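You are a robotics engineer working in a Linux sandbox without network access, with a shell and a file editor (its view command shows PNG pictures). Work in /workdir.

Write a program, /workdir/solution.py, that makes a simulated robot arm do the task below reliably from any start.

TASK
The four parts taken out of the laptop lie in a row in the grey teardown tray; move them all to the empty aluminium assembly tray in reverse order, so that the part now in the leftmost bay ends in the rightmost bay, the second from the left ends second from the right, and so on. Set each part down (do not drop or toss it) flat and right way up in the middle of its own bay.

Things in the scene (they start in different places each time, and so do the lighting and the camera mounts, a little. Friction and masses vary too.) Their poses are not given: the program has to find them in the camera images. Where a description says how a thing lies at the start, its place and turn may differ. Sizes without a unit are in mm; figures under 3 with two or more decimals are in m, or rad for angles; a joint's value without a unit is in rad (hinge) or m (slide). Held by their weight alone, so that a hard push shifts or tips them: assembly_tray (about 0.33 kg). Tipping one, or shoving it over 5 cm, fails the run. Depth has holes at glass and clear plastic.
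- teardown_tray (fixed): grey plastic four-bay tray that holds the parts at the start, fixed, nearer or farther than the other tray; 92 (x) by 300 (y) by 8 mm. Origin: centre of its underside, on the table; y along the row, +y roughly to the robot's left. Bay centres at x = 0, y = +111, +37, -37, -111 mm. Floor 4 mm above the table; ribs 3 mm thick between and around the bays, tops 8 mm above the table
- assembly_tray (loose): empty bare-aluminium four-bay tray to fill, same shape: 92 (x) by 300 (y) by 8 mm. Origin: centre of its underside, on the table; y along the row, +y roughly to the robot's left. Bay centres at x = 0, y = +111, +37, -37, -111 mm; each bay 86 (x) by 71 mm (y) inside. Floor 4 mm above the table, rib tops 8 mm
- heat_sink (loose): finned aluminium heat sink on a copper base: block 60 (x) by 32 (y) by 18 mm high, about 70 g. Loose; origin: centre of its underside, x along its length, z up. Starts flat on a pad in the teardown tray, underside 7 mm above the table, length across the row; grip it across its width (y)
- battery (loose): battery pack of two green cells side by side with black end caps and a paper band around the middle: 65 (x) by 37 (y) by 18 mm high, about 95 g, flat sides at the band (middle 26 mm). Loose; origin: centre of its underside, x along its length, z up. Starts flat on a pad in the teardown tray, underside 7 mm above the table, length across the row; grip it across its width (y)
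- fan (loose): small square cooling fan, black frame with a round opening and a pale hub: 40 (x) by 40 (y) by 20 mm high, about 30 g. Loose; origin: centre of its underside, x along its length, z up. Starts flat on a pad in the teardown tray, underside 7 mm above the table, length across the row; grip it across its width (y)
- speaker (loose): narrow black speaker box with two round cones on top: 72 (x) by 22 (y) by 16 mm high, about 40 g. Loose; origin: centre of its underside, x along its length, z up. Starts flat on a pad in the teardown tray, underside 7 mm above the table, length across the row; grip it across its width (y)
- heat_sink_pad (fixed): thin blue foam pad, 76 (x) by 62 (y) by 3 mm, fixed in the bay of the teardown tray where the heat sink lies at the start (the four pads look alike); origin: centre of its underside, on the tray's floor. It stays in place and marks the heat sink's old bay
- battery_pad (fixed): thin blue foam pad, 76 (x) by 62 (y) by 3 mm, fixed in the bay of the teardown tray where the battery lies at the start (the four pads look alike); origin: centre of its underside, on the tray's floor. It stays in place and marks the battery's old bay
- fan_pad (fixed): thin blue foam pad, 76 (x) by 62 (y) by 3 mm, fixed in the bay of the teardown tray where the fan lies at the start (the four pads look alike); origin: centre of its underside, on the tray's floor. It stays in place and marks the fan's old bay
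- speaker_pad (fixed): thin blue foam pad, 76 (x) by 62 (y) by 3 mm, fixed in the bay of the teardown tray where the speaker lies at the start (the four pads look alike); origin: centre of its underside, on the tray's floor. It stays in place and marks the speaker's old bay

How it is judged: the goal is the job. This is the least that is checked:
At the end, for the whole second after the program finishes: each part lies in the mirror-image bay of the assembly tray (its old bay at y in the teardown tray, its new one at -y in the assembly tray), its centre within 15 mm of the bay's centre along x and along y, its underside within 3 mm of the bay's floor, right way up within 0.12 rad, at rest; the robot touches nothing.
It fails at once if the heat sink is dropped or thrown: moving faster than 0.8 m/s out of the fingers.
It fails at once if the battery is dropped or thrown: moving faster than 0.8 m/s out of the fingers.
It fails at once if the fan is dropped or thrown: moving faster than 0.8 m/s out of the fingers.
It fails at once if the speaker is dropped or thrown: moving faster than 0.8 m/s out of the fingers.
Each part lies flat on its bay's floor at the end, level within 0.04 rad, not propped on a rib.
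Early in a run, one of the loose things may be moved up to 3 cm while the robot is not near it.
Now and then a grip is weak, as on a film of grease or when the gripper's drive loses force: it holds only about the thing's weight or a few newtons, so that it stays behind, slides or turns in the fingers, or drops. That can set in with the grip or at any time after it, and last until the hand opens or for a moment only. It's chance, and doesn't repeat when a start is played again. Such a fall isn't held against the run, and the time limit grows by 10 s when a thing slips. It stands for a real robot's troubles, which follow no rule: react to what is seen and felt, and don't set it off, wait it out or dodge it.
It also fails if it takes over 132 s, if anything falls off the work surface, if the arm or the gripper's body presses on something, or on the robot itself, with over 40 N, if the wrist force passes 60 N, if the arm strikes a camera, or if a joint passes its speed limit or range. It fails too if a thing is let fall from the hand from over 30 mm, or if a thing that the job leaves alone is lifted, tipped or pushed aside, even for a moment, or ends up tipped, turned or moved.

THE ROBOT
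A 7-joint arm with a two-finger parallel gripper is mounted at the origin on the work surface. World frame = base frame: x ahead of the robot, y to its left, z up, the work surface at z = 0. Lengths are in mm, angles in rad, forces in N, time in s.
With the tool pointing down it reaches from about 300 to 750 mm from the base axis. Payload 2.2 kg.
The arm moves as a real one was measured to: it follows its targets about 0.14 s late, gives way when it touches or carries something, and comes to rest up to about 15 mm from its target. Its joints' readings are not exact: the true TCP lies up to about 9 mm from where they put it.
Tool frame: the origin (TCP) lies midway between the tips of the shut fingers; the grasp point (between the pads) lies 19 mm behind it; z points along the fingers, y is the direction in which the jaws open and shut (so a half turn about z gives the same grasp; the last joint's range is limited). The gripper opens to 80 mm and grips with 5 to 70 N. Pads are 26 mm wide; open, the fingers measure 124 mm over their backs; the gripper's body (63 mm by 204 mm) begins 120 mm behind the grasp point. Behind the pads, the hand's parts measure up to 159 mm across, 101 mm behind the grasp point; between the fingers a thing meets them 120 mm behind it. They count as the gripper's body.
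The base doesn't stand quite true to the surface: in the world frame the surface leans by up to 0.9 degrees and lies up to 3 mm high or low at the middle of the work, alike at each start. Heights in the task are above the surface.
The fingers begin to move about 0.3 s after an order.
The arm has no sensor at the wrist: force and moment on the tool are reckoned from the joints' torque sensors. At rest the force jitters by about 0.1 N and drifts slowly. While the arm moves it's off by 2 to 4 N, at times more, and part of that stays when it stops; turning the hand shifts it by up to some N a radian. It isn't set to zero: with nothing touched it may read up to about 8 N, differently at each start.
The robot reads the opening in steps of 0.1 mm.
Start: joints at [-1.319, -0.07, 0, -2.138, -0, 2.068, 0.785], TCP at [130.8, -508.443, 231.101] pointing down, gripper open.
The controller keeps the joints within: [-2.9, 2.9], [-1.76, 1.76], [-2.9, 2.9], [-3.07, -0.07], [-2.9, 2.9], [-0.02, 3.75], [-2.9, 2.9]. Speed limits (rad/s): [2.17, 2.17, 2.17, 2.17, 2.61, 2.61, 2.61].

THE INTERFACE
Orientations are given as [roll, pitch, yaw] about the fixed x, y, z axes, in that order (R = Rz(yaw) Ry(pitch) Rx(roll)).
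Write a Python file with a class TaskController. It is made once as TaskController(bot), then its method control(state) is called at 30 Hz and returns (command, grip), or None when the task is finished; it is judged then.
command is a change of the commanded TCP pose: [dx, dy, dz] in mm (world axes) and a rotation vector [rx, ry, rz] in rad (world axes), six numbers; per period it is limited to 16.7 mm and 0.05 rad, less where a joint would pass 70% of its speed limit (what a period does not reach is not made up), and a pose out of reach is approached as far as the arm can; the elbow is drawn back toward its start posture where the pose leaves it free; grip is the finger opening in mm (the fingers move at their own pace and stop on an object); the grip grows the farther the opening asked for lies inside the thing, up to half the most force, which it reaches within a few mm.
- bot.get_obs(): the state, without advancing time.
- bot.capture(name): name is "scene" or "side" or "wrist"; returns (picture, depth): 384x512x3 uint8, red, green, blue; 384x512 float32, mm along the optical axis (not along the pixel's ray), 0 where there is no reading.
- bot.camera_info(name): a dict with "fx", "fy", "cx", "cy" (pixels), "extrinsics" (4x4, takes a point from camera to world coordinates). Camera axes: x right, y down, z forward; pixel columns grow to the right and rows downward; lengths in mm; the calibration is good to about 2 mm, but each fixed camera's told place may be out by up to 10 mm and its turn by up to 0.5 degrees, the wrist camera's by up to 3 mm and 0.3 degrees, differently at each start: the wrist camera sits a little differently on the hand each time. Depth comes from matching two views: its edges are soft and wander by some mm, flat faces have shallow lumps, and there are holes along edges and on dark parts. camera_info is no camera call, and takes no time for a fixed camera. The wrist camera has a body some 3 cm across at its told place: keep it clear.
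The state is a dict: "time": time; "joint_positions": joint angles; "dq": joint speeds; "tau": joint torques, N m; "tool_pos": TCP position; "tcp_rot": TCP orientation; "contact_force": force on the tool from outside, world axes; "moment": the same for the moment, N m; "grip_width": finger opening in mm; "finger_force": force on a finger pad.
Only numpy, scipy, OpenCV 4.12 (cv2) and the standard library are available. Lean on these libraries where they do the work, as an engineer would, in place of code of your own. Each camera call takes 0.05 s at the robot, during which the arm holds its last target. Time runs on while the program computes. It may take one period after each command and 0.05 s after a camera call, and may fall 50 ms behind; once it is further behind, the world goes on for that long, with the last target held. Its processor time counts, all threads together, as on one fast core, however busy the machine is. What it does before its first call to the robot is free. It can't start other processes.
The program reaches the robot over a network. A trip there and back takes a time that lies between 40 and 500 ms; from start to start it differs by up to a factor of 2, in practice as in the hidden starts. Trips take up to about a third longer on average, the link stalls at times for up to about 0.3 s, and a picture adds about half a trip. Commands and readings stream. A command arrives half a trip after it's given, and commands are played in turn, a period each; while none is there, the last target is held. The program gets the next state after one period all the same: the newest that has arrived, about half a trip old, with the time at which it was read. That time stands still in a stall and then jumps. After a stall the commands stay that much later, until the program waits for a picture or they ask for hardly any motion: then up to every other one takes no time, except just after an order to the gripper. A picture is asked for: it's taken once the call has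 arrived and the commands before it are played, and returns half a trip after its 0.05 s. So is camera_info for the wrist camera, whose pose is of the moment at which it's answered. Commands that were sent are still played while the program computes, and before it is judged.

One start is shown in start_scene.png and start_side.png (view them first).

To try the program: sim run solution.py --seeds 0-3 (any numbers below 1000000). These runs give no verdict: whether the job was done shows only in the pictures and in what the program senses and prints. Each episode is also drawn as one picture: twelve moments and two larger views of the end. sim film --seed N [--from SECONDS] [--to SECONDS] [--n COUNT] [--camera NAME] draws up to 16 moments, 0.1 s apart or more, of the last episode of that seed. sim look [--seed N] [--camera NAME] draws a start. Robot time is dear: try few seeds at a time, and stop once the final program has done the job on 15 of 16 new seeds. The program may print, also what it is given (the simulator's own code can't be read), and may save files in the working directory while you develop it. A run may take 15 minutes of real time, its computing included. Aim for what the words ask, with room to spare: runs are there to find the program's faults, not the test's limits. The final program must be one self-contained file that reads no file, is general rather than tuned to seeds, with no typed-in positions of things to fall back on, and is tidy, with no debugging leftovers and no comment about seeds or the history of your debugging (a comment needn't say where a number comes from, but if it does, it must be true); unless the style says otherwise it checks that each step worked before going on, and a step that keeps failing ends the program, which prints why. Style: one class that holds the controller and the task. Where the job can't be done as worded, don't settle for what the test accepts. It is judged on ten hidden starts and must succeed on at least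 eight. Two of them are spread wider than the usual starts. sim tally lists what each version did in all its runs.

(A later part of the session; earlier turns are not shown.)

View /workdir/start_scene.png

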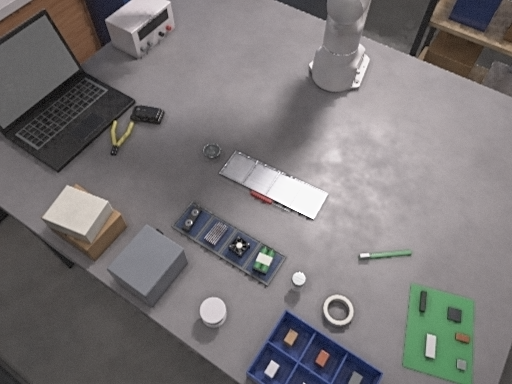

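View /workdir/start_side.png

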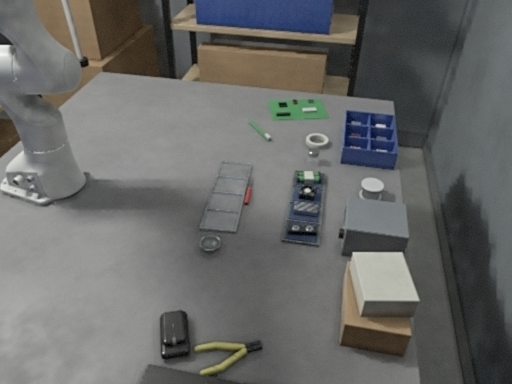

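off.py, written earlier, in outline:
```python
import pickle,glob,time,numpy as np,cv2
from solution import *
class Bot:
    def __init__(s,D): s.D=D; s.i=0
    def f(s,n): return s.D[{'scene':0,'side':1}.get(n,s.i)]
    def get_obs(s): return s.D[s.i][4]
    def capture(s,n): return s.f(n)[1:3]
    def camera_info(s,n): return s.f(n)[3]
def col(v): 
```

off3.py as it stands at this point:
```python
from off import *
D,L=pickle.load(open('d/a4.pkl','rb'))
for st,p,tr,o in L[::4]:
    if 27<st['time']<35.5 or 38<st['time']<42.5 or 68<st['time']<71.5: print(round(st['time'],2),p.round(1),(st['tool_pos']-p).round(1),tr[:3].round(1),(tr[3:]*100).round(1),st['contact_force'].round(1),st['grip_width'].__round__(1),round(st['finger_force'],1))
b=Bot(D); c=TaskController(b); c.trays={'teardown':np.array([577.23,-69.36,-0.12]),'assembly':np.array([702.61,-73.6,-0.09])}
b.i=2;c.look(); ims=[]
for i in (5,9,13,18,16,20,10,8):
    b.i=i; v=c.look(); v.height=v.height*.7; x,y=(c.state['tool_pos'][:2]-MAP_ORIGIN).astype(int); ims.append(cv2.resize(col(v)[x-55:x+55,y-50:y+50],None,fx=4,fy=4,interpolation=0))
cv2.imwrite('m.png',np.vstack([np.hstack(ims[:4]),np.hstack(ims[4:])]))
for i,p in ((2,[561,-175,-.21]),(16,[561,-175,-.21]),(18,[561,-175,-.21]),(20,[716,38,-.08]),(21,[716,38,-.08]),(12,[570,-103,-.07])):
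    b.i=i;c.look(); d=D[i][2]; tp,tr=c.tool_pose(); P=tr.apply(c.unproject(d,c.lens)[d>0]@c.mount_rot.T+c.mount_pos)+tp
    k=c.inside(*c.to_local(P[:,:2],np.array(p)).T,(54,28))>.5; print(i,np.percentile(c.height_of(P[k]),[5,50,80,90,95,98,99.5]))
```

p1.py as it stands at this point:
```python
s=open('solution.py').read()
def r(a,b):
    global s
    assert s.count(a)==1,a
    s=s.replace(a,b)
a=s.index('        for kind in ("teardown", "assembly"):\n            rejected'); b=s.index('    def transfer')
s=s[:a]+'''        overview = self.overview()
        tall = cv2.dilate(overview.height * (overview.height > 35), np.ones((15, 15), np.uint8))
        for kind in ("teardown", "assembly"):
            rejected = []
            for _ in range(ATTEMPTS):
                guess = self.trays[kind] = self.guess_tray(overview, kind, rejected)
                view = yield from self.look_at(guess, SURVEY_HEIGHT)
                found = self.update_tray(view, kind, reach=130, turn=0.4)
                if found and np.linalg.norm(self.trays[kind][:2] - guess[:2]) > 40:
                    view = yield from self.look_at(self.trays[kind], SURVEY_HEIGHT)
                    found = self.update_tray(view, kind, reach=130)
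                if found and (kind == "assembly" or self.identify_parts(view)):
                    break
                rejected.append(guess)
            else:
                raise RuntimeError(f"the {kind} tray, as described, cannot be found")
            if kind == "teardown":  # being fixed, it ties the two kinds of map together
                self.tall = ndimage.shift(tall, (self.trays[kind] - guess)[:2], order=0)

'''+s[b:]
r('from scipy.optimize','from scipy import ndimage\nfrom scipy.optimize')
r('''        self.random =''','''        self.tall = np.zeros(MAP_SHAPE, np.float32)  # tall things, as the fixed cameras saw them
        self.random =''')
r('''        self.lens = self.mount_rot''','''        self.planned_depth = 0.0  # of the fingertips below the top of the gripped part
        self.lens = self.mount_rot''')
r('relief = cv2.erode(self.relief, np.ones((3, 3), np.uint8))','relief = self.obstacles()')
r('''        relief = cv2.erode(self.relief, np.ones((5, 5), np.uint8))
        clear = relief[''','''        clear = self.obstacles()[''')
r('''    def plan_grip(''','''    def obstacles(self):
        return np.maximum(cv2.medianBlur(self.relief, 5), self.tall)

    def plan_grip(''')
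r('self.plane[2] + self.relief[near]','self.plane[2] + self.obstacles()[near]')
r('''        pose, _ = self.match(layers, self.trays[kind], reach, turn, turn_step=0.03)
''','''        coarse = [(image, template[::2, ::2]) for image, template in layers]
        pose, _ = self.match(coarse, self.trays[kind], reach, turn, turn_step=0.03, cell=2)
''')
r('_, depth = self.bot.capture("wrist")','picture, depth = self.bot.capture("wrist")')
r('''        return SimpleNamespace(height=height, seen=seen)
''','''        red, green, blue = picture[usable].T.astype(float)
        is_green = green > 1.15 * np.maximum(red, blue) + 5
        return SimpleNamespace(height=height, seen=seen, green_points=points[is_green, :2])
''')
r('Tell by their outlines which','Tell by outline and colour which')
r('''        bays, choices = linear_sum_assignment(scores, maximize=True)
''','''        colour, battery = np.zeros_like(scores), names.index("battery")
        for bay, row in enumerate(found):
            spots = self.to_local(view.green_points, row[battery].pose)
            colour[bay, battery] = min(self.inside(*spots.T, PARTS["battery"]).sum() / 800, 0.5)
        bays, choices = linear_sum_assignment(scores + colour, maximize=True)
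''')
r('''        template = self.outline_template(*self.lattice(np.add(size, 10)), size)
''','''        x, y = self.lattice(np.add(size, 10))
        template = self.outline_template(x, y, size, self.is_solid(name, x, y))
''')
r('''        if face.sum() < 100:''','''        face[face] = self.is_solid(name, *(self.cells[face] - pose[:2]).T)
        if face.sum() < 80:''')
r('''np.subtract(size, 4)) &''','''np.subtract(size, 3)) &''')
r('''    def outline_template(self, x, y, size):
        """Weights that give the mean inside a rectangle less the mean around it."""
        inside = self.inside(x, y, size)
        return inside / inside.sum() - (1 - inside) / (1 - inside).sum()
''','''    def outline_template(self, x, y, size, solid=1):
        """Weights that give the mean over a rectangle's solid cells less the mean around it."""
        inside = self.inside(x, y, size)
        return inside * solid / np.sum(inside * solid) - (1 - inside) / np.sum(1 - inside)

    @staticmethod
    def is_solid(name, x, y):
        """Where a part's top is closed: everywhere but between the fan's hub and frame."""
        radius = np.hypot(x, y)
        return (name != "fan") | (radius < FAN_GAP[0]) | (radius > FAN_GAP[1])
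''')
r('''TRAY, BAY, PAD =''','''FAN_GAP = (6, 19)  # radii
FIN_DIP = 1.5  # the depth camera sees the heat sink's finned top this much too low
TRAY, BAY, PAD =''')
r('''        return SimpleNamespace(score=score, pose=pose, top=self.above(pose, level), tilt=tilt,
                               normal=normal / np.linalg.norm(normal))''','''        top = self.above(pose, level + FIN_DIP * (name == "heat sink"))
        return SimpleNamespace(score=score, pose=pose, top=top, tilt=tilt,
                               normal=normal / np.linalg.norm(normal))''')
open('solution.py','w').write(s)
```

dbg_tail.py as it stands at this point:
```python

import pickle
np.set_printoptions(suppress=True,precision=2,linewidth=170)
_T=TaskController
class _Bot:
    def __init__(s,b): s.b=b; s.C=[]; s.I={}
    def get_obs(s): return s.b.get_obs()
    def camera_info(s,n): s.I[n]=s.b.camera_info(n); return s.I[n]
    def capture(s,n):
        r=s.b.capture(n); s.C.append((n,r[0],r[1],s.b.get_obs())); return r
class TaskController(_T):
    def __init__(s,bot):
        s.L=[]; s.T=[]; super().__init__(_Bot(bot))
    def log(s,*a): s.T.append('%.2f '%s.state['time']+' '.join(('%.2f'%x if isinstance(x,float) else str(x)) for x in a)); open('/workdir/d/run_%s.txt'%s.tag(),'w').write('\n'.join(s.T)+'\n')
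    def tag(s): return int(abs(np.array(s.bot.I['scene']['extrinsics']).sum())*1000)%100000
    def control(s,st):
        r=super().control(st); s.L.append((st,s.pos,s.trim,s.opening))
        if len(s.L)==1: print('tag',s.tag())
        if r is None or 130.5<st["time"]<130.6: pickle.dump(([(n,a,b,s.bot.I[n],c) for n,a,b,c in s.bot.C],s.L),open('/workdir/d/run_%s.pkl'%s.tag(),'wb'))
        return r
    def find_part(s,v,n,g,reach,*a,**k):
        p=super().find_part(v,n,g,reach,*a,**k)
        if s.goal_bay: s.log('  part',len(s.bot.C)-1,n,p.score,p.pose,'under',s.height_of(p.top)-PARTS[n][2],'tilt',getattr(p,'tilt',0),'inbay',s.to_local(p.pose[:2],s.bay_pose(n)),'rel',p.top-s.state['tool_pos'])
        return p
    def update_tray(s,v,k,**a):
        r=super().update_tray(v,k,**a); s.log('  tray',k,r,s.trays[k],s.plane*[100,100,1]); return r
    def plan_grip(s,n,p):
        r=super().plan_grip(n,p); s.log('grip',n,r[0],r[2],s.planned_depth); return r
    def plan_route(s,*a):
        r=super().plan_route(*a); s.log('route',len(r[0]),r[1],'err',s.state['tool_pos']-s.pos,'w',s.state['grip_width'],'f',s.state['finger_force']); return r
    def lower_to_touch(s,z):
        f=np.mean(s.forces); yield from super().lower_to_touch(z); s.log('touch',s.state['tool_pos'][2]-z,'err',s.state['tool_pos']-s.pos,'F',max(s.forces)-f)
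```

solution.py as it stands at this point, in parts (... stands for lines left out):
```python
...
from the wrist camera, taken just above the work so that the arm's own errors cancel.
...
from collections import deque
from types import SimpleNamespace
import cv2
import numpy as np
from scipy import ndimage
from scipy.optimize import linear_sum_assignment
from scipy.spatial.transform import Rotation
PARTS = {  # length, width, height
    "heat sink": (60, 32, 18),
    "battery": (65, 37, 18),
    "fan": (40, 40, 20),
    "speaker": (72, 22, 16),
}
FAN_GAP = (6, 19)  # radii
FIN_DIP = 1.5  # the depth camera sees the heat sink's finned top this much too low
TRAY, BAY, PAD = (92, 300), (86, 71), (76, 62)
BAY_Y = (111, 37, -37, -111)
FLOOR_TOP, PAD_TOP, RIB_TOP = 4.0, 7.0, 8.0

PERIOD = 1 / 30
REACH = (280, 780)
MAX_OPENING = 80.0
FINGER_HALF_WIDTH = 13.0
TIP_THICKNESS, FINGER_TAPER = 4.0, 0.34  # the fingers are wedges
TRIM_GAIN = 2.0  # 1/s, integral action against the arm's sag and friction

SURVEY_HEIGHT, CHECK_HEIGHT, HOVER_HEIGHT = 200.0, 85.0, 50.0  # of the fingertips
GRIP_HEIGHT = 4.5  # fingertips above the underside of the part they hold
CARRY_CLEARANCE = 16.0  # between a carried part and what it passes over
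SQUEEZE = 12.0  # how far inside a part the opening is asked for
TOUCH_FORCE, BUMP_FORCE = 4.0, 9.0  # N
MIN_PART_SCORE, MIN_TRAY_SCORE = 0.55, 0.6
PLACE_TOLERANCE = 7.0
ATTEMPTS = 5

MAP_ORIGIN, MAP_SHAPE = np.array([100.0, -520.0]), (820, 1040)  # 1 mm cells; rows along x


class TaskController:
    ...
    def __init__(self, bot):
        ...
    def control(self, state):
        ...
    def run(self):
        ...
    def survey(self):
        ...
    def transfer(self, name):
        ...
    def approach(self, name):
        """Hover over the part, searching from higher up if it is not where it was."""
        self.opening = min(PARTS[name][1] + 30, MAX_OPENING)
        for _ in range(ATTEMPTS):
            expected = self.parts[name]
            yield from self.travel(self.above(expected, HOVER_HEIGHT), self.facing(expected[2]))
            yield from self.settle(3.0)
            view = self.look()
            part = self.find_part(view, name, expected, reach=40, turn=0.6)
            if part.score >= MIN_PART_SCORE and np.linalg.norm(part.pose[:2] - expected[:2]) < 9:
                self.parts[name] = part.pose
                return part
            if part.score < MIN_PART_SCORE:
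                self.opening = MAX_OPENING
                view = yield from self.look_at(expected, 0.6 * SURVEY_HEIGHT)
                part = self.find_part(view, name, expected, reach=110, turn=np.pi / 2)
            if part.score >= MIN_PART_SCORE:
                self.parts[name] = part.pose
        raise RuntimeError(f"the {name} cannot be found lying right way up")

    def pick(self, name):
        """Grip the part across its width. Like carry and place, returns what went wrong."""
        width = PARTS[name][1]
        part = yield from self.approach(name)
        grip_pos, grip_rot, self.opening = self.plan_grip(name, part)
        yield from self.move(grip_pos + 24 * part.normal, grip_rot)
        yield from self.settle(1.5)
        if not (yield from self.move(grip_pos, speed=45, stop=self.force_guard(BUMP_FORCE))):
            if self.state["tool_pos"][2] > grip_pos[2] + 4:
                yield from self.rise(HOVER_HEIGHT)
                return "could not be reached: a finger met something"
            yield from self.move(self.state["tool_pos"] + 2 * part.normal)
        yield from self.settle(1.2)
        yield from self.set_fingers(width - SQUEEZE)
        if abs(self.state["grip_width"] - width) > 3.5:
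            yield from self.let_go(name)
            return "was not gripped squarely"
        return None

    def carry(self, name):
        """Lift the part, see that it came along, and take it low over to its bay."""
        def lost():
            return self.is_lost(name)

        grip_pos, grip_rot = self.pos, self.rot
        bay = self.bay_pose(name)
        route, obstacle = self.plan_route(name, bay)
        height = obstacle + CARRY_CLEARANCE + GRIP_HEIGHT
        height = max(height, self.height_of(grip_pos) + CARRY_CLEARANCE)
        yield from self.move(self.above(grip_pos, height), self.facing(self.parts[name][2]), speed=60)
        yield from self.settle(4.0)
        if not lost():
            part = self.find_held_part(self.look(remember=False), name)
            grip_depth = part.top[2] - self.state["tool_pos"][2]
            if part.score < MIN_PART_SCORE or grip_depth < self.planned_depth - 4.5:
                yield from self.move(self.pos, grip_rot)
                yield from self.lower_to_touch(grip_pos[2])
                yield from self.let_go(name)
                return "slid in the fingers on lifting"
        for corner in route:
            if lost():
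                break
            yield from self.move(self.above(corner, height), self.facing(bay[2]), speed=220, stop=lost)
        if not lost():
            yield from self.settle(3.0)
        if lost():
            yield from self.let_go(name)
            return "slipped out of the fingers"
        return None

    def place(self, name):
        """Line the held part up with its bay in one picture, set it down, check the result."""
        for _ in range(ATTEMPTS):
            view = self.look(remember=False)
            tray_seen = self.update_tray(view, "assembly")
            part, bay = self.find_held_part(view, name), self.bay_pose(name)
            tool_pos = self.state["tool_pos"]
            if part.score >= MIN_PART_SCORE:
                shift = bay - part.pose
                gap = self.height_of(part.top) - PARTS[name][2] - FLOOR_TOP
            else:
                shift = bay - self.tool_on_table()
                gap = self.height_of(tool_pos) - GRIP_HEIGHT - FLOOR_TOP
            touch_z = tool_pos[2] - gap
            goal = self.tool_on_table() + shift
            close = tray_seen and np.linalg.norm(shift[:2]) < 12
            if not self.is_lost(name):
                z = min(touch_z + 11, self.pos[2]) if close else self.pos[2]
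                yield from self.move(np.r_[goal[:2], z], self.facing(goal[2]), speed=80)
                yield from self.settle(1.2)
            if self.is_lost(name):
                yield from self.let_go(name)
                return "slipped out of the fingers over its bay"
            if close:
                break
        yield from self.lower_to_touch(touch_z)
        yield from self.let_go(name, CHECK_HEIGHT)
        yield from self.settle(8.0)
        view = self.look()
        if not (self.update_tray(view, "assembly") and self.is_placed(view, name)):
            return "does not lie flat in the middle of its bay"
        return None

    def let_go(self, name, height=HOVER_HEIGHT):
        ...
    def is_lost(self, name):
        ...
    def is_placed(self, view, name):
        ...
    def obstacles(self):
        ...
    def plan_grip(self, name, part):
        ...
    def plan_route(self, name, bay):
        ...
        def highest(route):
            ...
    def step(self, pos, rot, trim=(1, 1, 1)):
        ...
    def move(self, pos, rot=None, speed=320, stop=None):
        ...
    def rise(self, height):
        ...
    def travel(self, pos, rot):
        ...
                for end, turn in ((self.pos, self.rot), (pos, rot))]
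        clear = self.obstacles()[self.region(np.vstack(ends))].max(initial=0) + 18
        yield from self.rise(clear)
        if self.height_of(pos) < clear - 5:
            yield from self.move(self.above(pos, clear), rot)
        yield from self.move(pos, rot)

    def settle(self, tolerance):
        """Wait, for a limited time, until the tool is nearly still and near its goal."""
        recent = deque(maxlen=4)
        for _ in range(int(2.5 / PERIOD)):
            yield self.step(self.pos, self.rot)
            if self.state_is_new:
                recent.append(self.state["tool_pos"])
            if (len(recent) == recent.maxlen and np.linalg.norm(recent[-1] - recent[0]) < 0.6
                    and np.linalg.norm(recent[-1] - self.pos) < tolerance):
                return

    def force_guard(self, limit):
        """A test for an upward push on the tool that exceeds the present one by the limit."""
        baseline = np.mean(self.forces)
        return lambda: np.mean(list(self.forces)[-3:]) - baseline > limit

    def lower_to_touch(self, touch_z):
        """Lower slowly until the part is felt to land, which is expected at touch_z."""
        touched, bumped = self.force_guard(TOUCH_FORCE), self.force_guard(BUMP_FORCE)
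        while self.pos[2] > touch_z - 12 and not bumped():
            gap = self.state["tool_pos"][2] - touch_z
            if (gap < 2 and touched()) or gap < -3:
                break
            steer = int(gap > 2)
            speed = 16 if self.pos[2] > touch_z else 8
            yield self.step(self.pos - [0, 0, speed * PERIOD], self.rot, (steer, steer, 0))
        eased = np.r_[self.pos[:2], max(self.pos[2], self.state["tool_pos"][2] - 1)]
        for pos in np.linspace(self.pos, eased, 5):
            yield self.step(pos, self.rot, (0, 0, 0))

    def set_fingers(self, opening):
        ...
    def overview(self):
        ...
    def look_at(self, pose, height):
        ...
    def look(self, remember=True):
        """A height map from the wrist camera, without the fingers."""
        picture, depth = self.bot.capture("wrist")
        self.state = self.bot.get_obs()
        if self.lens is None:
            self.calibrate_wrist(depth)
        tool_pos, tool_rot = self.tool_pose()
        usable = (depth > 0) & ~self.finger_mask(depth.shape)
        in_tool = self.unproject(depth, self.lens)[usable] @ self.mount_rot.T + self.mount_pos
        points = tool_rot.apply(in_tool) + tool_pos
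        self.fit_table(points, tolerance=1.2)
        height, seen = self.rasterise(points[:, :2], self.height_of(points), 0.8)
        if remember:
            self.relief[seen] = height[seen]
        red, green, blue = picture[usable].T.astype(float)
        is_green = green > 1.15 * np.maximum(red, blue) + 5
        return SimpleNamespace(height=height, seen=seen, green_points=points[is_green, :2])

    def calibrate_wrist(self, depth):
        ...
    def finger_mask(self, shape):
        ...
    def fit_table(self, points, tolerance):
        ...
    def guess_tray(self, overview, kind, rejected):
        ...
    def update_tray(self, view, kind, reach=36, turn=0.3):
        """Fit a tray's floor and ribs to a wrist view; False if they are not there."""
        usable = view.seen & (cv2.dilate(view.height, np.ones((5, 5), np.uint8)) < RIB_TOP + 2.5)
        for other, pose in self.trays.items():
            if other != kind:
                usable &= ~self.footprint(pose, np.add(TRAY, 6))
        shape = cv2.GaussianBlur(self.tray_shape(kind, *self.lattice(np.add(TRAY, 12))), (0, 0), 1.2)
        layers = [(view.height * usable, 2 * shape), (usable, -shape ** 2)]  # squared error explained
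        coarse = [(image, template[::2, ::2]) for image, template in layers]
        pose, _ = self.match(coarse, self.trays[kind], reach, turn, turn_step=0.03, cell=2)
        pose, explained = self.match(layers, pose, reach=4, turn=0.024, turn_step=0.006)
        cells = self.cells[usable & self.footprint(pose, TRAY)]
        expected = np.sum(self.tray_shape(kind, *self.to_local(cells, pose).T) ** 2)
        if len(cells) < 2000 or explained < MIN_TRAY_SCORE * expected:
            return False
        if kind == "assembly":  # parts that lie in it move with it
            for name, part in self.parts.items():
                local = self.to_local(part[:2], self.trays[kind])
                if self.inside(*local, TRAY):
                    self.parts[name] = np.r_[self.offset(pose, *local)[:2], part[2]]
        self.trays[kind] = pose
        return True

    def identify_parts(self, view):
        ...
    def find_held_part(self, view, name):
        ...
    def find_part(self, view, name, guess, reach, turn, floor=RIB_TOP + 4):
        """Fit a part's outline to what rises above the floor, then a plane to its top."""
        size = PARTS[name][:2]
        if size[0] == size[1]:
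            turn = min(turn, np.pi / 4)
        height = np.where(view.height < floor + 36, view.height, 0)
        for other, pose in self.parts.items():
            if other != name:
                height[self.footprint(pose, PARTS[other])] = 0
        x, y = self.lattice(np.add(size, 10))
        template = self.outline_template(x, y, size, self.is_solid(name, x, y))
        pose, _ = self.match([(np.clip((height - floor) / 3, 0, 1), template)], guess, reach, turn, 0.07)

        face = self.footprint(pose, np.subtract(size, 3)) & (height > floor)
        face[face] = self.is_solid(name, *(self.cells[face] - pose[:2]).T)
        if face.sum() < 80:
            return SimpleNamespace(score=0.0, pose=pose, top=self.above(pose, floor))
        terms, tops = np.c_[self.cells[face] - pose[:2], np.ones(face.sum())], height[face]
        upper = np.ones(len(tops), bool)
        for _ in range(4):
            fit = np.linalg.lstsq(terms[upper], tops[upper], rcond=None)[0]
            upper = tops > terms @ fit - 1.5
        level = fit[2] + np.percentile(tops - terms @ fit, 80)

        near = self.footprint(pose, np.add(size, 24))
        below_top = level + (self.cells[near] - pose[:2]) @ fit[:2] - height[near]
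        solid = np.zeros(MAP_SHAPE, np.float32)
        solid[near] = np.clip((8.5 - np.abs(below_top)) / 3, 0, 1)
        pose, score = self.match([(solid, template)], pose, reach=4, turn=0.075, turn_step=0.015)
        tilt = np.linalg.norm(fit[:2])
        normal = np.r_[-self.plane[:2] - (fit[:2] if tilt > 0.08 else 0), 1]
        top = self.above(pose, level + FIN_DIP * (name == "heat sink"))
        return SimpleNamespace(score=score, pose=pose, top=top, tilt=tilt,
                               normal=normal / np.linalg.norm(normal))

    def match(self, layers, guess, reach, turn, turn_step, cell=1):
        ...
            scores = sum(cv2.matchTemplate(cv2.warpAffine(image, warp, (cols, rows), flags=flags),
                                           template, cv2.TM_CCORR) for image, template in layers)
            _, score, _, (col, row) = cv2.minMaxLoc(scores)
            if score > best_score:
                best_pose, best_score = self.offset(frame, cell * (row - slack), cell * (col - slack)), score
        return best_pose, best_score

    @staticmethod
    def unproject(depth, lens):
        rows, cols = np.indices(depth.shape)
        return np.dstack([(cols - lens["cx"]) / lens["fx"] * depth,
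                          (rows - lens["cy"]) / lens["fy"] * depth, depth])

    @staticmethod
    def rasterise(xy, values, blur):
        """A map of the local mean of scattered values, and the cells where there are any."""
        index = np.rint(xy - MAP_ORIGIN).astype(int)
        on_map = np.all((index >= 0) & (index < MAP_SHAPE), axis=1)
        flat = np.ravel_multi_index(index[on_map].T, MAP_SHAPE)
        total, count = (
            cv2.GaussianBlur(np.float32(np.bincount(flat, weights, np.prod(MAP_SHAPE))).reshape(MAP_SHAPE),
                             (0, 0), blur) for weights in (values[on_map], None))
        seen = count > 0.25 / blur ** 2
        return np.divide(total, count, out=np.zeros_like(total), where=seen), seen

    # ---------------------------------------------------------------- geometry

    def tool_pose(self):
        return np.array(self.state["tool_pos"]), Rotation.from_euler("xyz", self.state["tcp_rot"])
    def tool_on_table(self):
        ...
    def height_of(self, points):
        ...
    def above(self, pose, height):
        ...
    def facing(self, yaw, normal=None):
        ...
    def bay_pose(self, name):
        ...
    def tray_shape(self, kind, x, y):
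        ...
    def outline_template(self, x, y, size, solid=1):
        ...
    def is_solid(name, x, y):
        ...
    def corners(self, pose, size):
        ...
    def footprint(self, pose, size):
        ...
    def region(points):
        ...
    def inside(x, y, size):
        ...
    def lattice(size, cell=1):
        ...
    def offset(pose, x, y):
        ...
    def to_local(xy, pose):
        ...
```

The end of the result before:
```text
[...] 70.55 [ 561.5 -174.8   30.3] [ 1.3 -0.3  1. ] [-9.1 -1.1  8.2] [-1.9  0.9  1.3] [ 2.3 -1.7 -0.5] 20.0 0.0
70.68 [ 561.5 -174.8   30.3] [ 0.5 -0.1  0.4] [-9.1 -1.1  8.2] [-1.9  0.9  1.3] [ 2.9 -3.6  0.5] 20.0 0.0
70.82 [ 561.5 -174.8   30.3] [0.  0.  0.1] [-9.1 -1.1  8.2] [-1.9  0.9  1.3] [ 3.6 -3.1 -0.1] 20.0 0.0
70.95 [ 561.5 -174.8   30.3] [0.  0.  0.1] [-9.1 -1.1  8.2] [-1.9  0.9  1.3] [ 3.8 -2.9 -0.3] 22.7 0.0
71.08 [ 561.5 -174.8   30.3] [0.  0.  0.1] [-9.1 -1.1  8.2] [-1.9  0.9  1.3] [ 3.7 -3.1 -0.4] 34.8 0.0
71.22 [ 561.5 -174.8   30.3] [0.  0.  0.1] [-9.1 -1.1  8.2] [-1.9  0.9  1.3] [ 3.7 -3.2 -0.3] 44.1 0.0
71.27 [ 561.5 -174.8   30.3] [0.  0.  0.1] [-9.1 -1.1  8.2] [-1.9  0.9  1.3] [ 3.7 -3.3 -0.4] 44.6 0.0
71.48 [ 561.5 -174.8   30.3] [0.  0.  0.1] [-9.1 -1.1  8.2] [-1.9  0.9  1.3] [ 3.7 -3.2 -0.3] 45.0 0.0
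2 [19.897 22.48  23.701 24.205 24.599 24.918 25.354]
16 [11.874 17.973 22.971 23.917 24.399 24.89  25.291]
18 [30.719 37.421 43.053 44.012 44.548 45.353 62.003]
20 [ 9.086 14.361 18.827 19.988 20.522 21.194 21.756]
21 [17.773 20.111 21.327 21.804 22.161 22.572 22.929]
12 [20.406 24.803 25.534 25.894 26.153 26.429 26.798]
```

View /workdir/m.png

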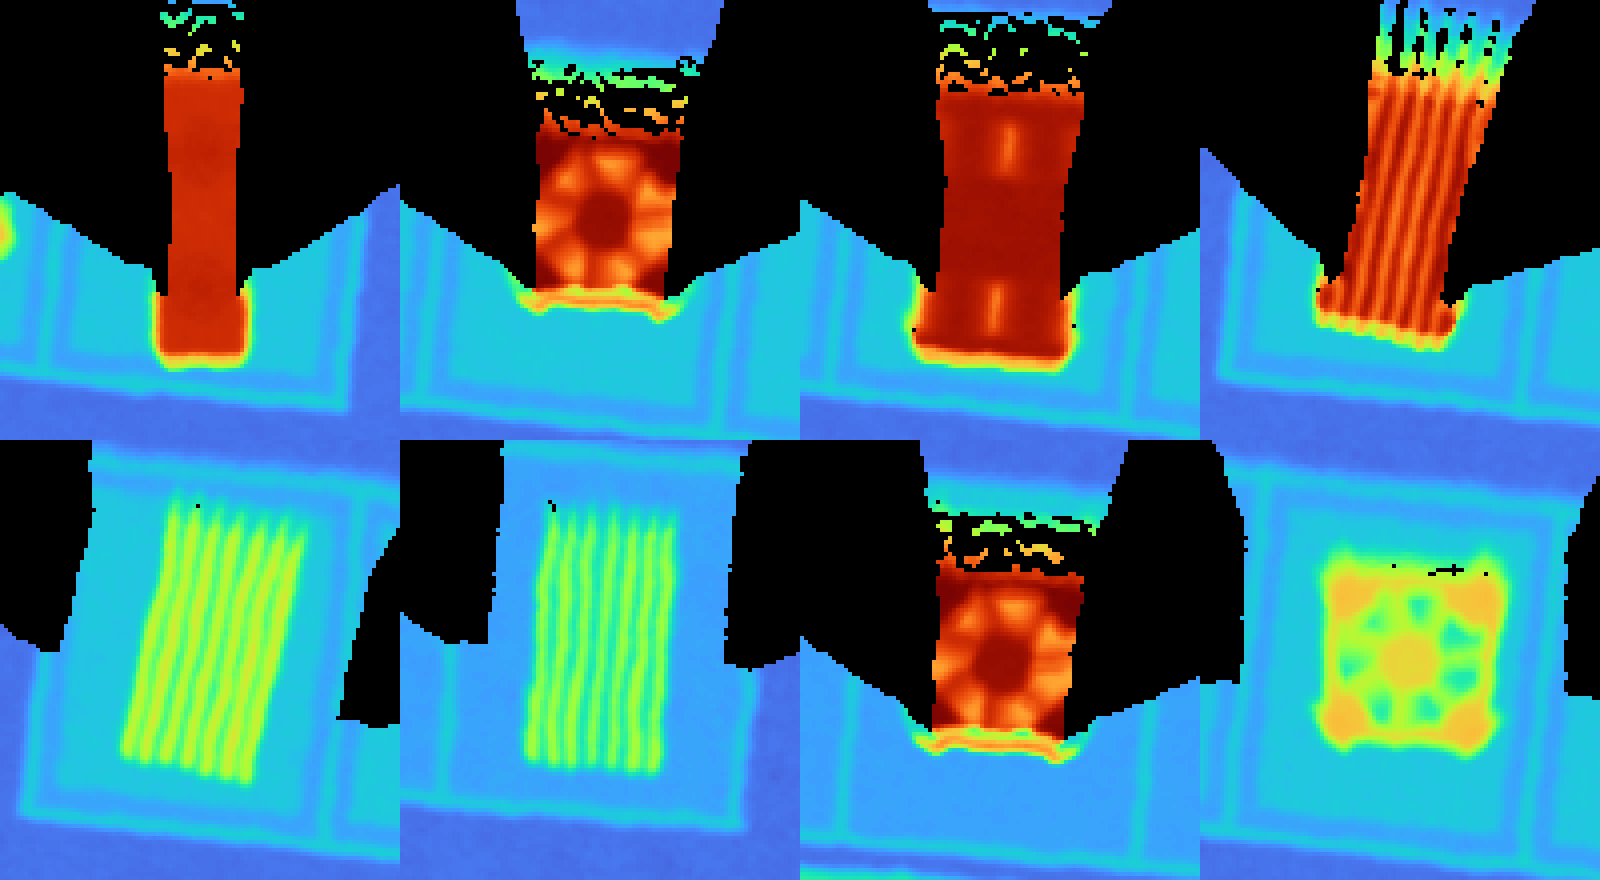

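```bash
cd /workdir; cat > p2.py <<'E'
s=open('solution.py').read()
def r(a,b):
    global s
    assert s.count(a)==1,a
    s=s.replace(a,b)
def cut(a,b,c):
    global s
    i=s.index(a); j=s.index(b,i); s=s[:i]+c+s[j:]
r('''        return SimpleNamespace(height=height, seen=seen, green_points=points[is_green, :2])
''','''        slope = np.hypot(*np.gradient(cv2.medianBlur(depth, 3)))[usable] * self.lens["fx"] / depth[usable]
        return SimpleNamespace(height=height, seen=seen, green_points=points[is_green, :2],
                               tops=self.top_map(points[slope < MAX_SLOPE]))

    def top_map(self, points):
        """The highest point in each cell, with holes and the slots between fins bridged."""
        tops = np.zeros(MAP_SHAPE, np.float32)
        index, on_map = self.cell_index(points[:, :2])
        np.maximum.at(tops.reshape(-1), index, np.float32(self.height_of(points[on_map])))
        return cv2.morphologyEx(tops, cv2.MORPH_CLOSE, np.ones((6, 6), np.uint8)[:5, :5])
'''.replace("np.ones((6, 6), np.uint8)[:5, :5]","np.ones((5, 5), np.uint8)"))
cut('    @staticmethod\n    def rasterise','        total, count','''    @staticmethod
    def cell_index(xy):
        """The flat map index of the points that lie on the map, and which those are."""
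        index = np.rint(xy - MAP_ORIGIN).astype(int)
        on_map = np.all((index >= 0) & (index < MAP_SHAPE), axis=1)
        return np.ravel_multi_index(index[on_map].T, MAP_SHAPE), on_map

    def rasterise(self, xy, values, blur):
        """A map of the local mean of scattered values, and the cells where there are any."""
        flat, on_map = self.cell_index(xy)
''')
r("FIN_DIP = 1.5  # the depth camera sees the heat sink's finned top this much too low\n","")
r("MIN_PART_SCORE, MIN","MAX_SLOPE = 3.0  # depth that falls away more steeply than this is a smeared edge\nMIN_PART_SCORE, MIN")
r("height = np.where(view.height < floor + 36, view.height, 0)","height = np.where((view.tops < floor + 36) & (self.tall == 0), view.tops, 0)")
r('''        top = self.above(pose, level + FIN_DIP * (name == "heat sink"))
''','')
r("top=top, tilt","top=self.above(pose, level), tilt")
r("np.percentile(tops - terms @ fit, 80)","np.percentile(tops - terms @ fit, 60)")
cut('        if kind == "assembly":  # parts that','        self.trays[kind] = pose','')
# settling
r('''"""Wait, for a limited time, until the tool is nearly still and near its goal."""''','''"""Wait, for a limited time, until the tool is nearly still and near its goal.

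        The tolerance is one distance, or one along each axis of the tool.
        """''')
r("def settle(self, tolerance):","def settle(self, tolerance, stop=None):")
r('''        for _ in range(int(2.5 / PERIOD)):
''','''        for _ in range(int(2.5 / PERIOD)):
            if stop and stop():
                return
''')
r("np.linalg.norm(recent[-1] - self.pos) < tolerance):","np.all(np.abs(self.rot.inv().apply(recent[-1] - self.pos)) < tolerance)):")
r("yield from self.settle(3.0)\n            view","yield from self.settle(4.0)\n            view")
r("self.settle(1.5)","self.settle((4, max(1, (self.opening - width) / 7), 4))")
r("self.settle(1.2)\n        yield from self.set_f","self.settle((3.5, 1.5, 1.2))\n        yield from self.set_f")
r("self.settle(1.2)","self.settle((2.5, 2, 3), stop=lambda: self.is_lost(name))")
r('if abs(self.state["grip_width"] - width) > 3.5:','if abs(self.state["grip_width"] + PAD_GIVE - width) > 3:')
r("TRIM_GAIN =","PAD_GIVE = 2.0  # the opening reads this much less than a firmly held part's width\nTRIM_GAIN =")
r("TOUCH_FORCE, BUMP_FORCE = 4.0, 9.0  # N","TOUCH_FORCE, BUMP_FORCE, FIRM_GRIP = 4.0, 9.0, 15.0  # N")
cut('        grip_pos, grip_rot = self.pos, self.rot','        for corner in route','''        def weak():
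            return self.state["finger_force"] < FIRM_GRIP

        grip_pos, grip_rot = self.pos, self.rot
        bay = self.bay_pose(name)
        route, obstacle = self.plan_route(name, bay)
        height = max(obstacle + GRIP_HEIGHT, self.height_of(grip_pos)) + CARRY_CLEARANCE
        level = self.facing(self.parts[name][2])
        secure = yield from self.move(self.above(grip_pos, height), level, speed=60, stop=weak)
        yield from self.settle((7, 4, 4), stop=weak)
        if secure and not weak():
            part = self.find_held_part(self.look(remember=False), name)
            grip_depth = part.top[2] - self.state["tool_pos"][2]
            secure = part.score >= MIN_HELD_SCORE and grip_depth > self.planned_depth - 4.5 and part.tilt < 0.2
        if weak() or not secure:
            if not lost():
                yield from self.move(self.pos, grip_rot)
                yield from self.lower_to_touch(name, grip_pos[2])
            yield from self.let_go(name)
            return "was not held firmly on lifting"
''')
r('''        if not lost():
            yield from self.settle(3.0)
''','''        yield from self.settle(4.0, stop=lost)
''')
r('''            if part.score >= MIN_PART_SCORE:
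                shift''','''            if part.score >= MIN_HELD_SCORE:
                shift''')
r("MIN_PART_SCORE, MIN_TRAY_SCORE = 0.55, 0.6","MIN_PART_SCORE, MIN_HELD_SCORE, MIN_TRAY_SCORE = 0.58, 0.4, 0.6")
r("self.lower_to_touch(touch_z)","self.lower_to_touch(name, touch_z)")
cut("    def lower_to_touch","        eased =",'''    def lower_to_touch(self, name, touch_z):
        """Lower slowly until the part is felt to land, which is expected at touch_z."""
        touched, bumped = self.force_guard(TOUCH_FORCE), self.force_guard(BUMP_FORCE)
        while self.pos[2] > touch_z - 16 and not bumped() and not self.is_lost(name):
            gap = self.state["tool_pos"][2] - touch_z
            if (gap < 2 and touched()) or gap < -3.5:
                break
            steer = int(gap > 2)
            off_line = steer and np.linalg.norm((self.state["tool_pos"] - self.pos)[:2]) > 2.5
            speed = 3 if off_line else 16 if self.pos[2] > touch_z else 9
            yield self.step(self.pos - [0, 0, speed * PERIOD], self.rot, (steer, steer, 0))
''')
open('solution.py','w').write(s)
E
python3 p2.py; sed -i 's/def lower_to_touch(s,z)/def lower_to_touch(s,n,z)/; s/lower_to_touch(z)/lower_to_touch(n,z)/' dbg_tail.py
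cat > off3.py <<'E'
from off import *
D,L=pickle.load(open('d/a4.pkl','rb'))
b=Bot(D); c=TaskController(b); c.trays={'teardown':np.array([577.23,-69.36,-0.12]),'assembly':np.array([702.61,-73.6,-0.09])}
b.i=2;v=c.look(); c.identify_parts(v); P=c.parts; c.parts={}; ims=[]
def pr(i,n,p): print(i,n,round(p.score,2),p.pose,round(c.height_of(p.top)-PARTS[n][2],1),round(p.tilt,3),p.top-c.state['tool_pos'])
for n in P: pr(2,n,c.find_part(v,n,P[n],20,.3))
for n,I,H in (('speaker',(4,5,6,7,21),(5,6)),('fan',(8,9,10,11,21),(9,10)),('battery',(12,13,14,15,21),(13,14)),('heat sink',(17,18,19,20,21),(18,19))):
  for i in I:
    b.i=i; v=c.look(); p=c.find_held_part(v,n) if i in H else c.find_part(v,n,c.bay_pose(n) if i==21 else c.tool_on_table(),30,.4); pr(i,n,p)
    v.height=v.tops*.7; x,y=(p.pose[:2]-MAP_ORIGIN).astype(int); h=col(v); box(c,h,p.pose,PARTS[n]); ims.append(cv2.resize(h[x-50:x+50,y-45:y+45],None,fx=3,fy=3,interpolation=0))
cv2.imwrite('m.png',np.vstack([np.hstack(ims[i:i+5]) for i in (0,5,10,15)]))
E
python3 off3.py
```

View /workdir/m.png

```text
From left to right: speaker, fan, battery, heat sink
2 speaker 0.89 [589.369  37.895  -0.035] 8.5 0.023 [  42.426   98.348 -174.531]
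2 fan 0.79 [578.813 -29.48   -0.05 ] 6.7 0.005 [  31.87    30.972 -172.227]
2 battery 0.9 [ 572.92  -105.101   -0.105] 7.9 0.004 [  25.977  -44.649 -172.663]
2 heat sink 0.92 [ 563.527 -176.427   -0.22 ] 6.5 0.007 [  16.584 -115.975 -173.901]
4 speaker 0.88 [590.266  40.776  -0.015] 8.4 0.014 [  4.041   0.818 -23.554]
5 speaker 0.72 [592.073  41.123  -0.003] 24.5 0.009 [ 0.     0.    11.786]
6 speaker 0.75 [ 693.72  -182.738   -0.077] 24.1 0.006 [ 0.     0.    11.654]
7 speaker 0.87 [ 695.87  -184.563   -0.093] 5.3 0.007 [ -0.078  -0.997 -60.589]
21 speaker 0.91 [ 696.707 -183.514   -0.09 ] 5.5 0.007 [  22.921 -114.637  -99.033]
8 fan 0.83 [579.855 -26.487  -0.067] 7.6 0.005 [  0.074   1.999 -20.832]
9 fan 0.53 [577.317 -23.652  -0.084] 25.0 0.01 [ 1.191  2.925 16.067]
10 fan 0.54 [ 697.525 -109.806   -0.045] 24.7 0.022 [ 0.771 -1.077 15.772]
11 fan 0.82 [ 704.401 -109.715   -0.084] 4.3 0.008 [ -1.193  -1.891 -59.577]
21 fan 0.82 [ 704.444 -108.908   -0.06 ] 4.0 0.015 [ 30.658 -40.03  -96.611]
12 battery 0.91 [ 572.16  -103.773   -0.072] 8.2 0.008 [  3.188   1.685 -23.123]
13 battery 0.79 [ 572.378 -104.076   -0.072] 25.6 0.007 [ 1.923 -1.141 14.602]
14 battery 0.79 [707.438 -36.051  -0.105] 24.9 0.003 [ 1.992 -0.18  14.521]
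15 battery 0.9 [711.378 -36.06   -0.094] 4.9 0.006 [  2.893  -1.278 -61.636]
21 battery 0.91 [712.001 -36.293  -0.105] 5.0 0.012 [ 38.215  32.585 -97.651]
17 heat sink 0.91 [ 562.401 -175.941   -0.193] 6.5 0.014 [  0.772  -1.185 -28.165]
18 heat sink 0.68 [ 563.228 -175.148   -0.212] 26.7 0.004 [-0.978  0.21  15.318]
19 heat sink 0.68 [713.569  36.386  -0.045] 23.5 0.008 [-1.041 -0.909 15.284]
20 heat sink 0.9 [716.592  38.023  -0.073] 2.6 0.01 [ -4.072  -0.645 -63.123]
21 heat sink 0.91 [716.66   37.587  -0.09 ] 4.2 0.008 [ 42.874 106.465 -98.709]
```

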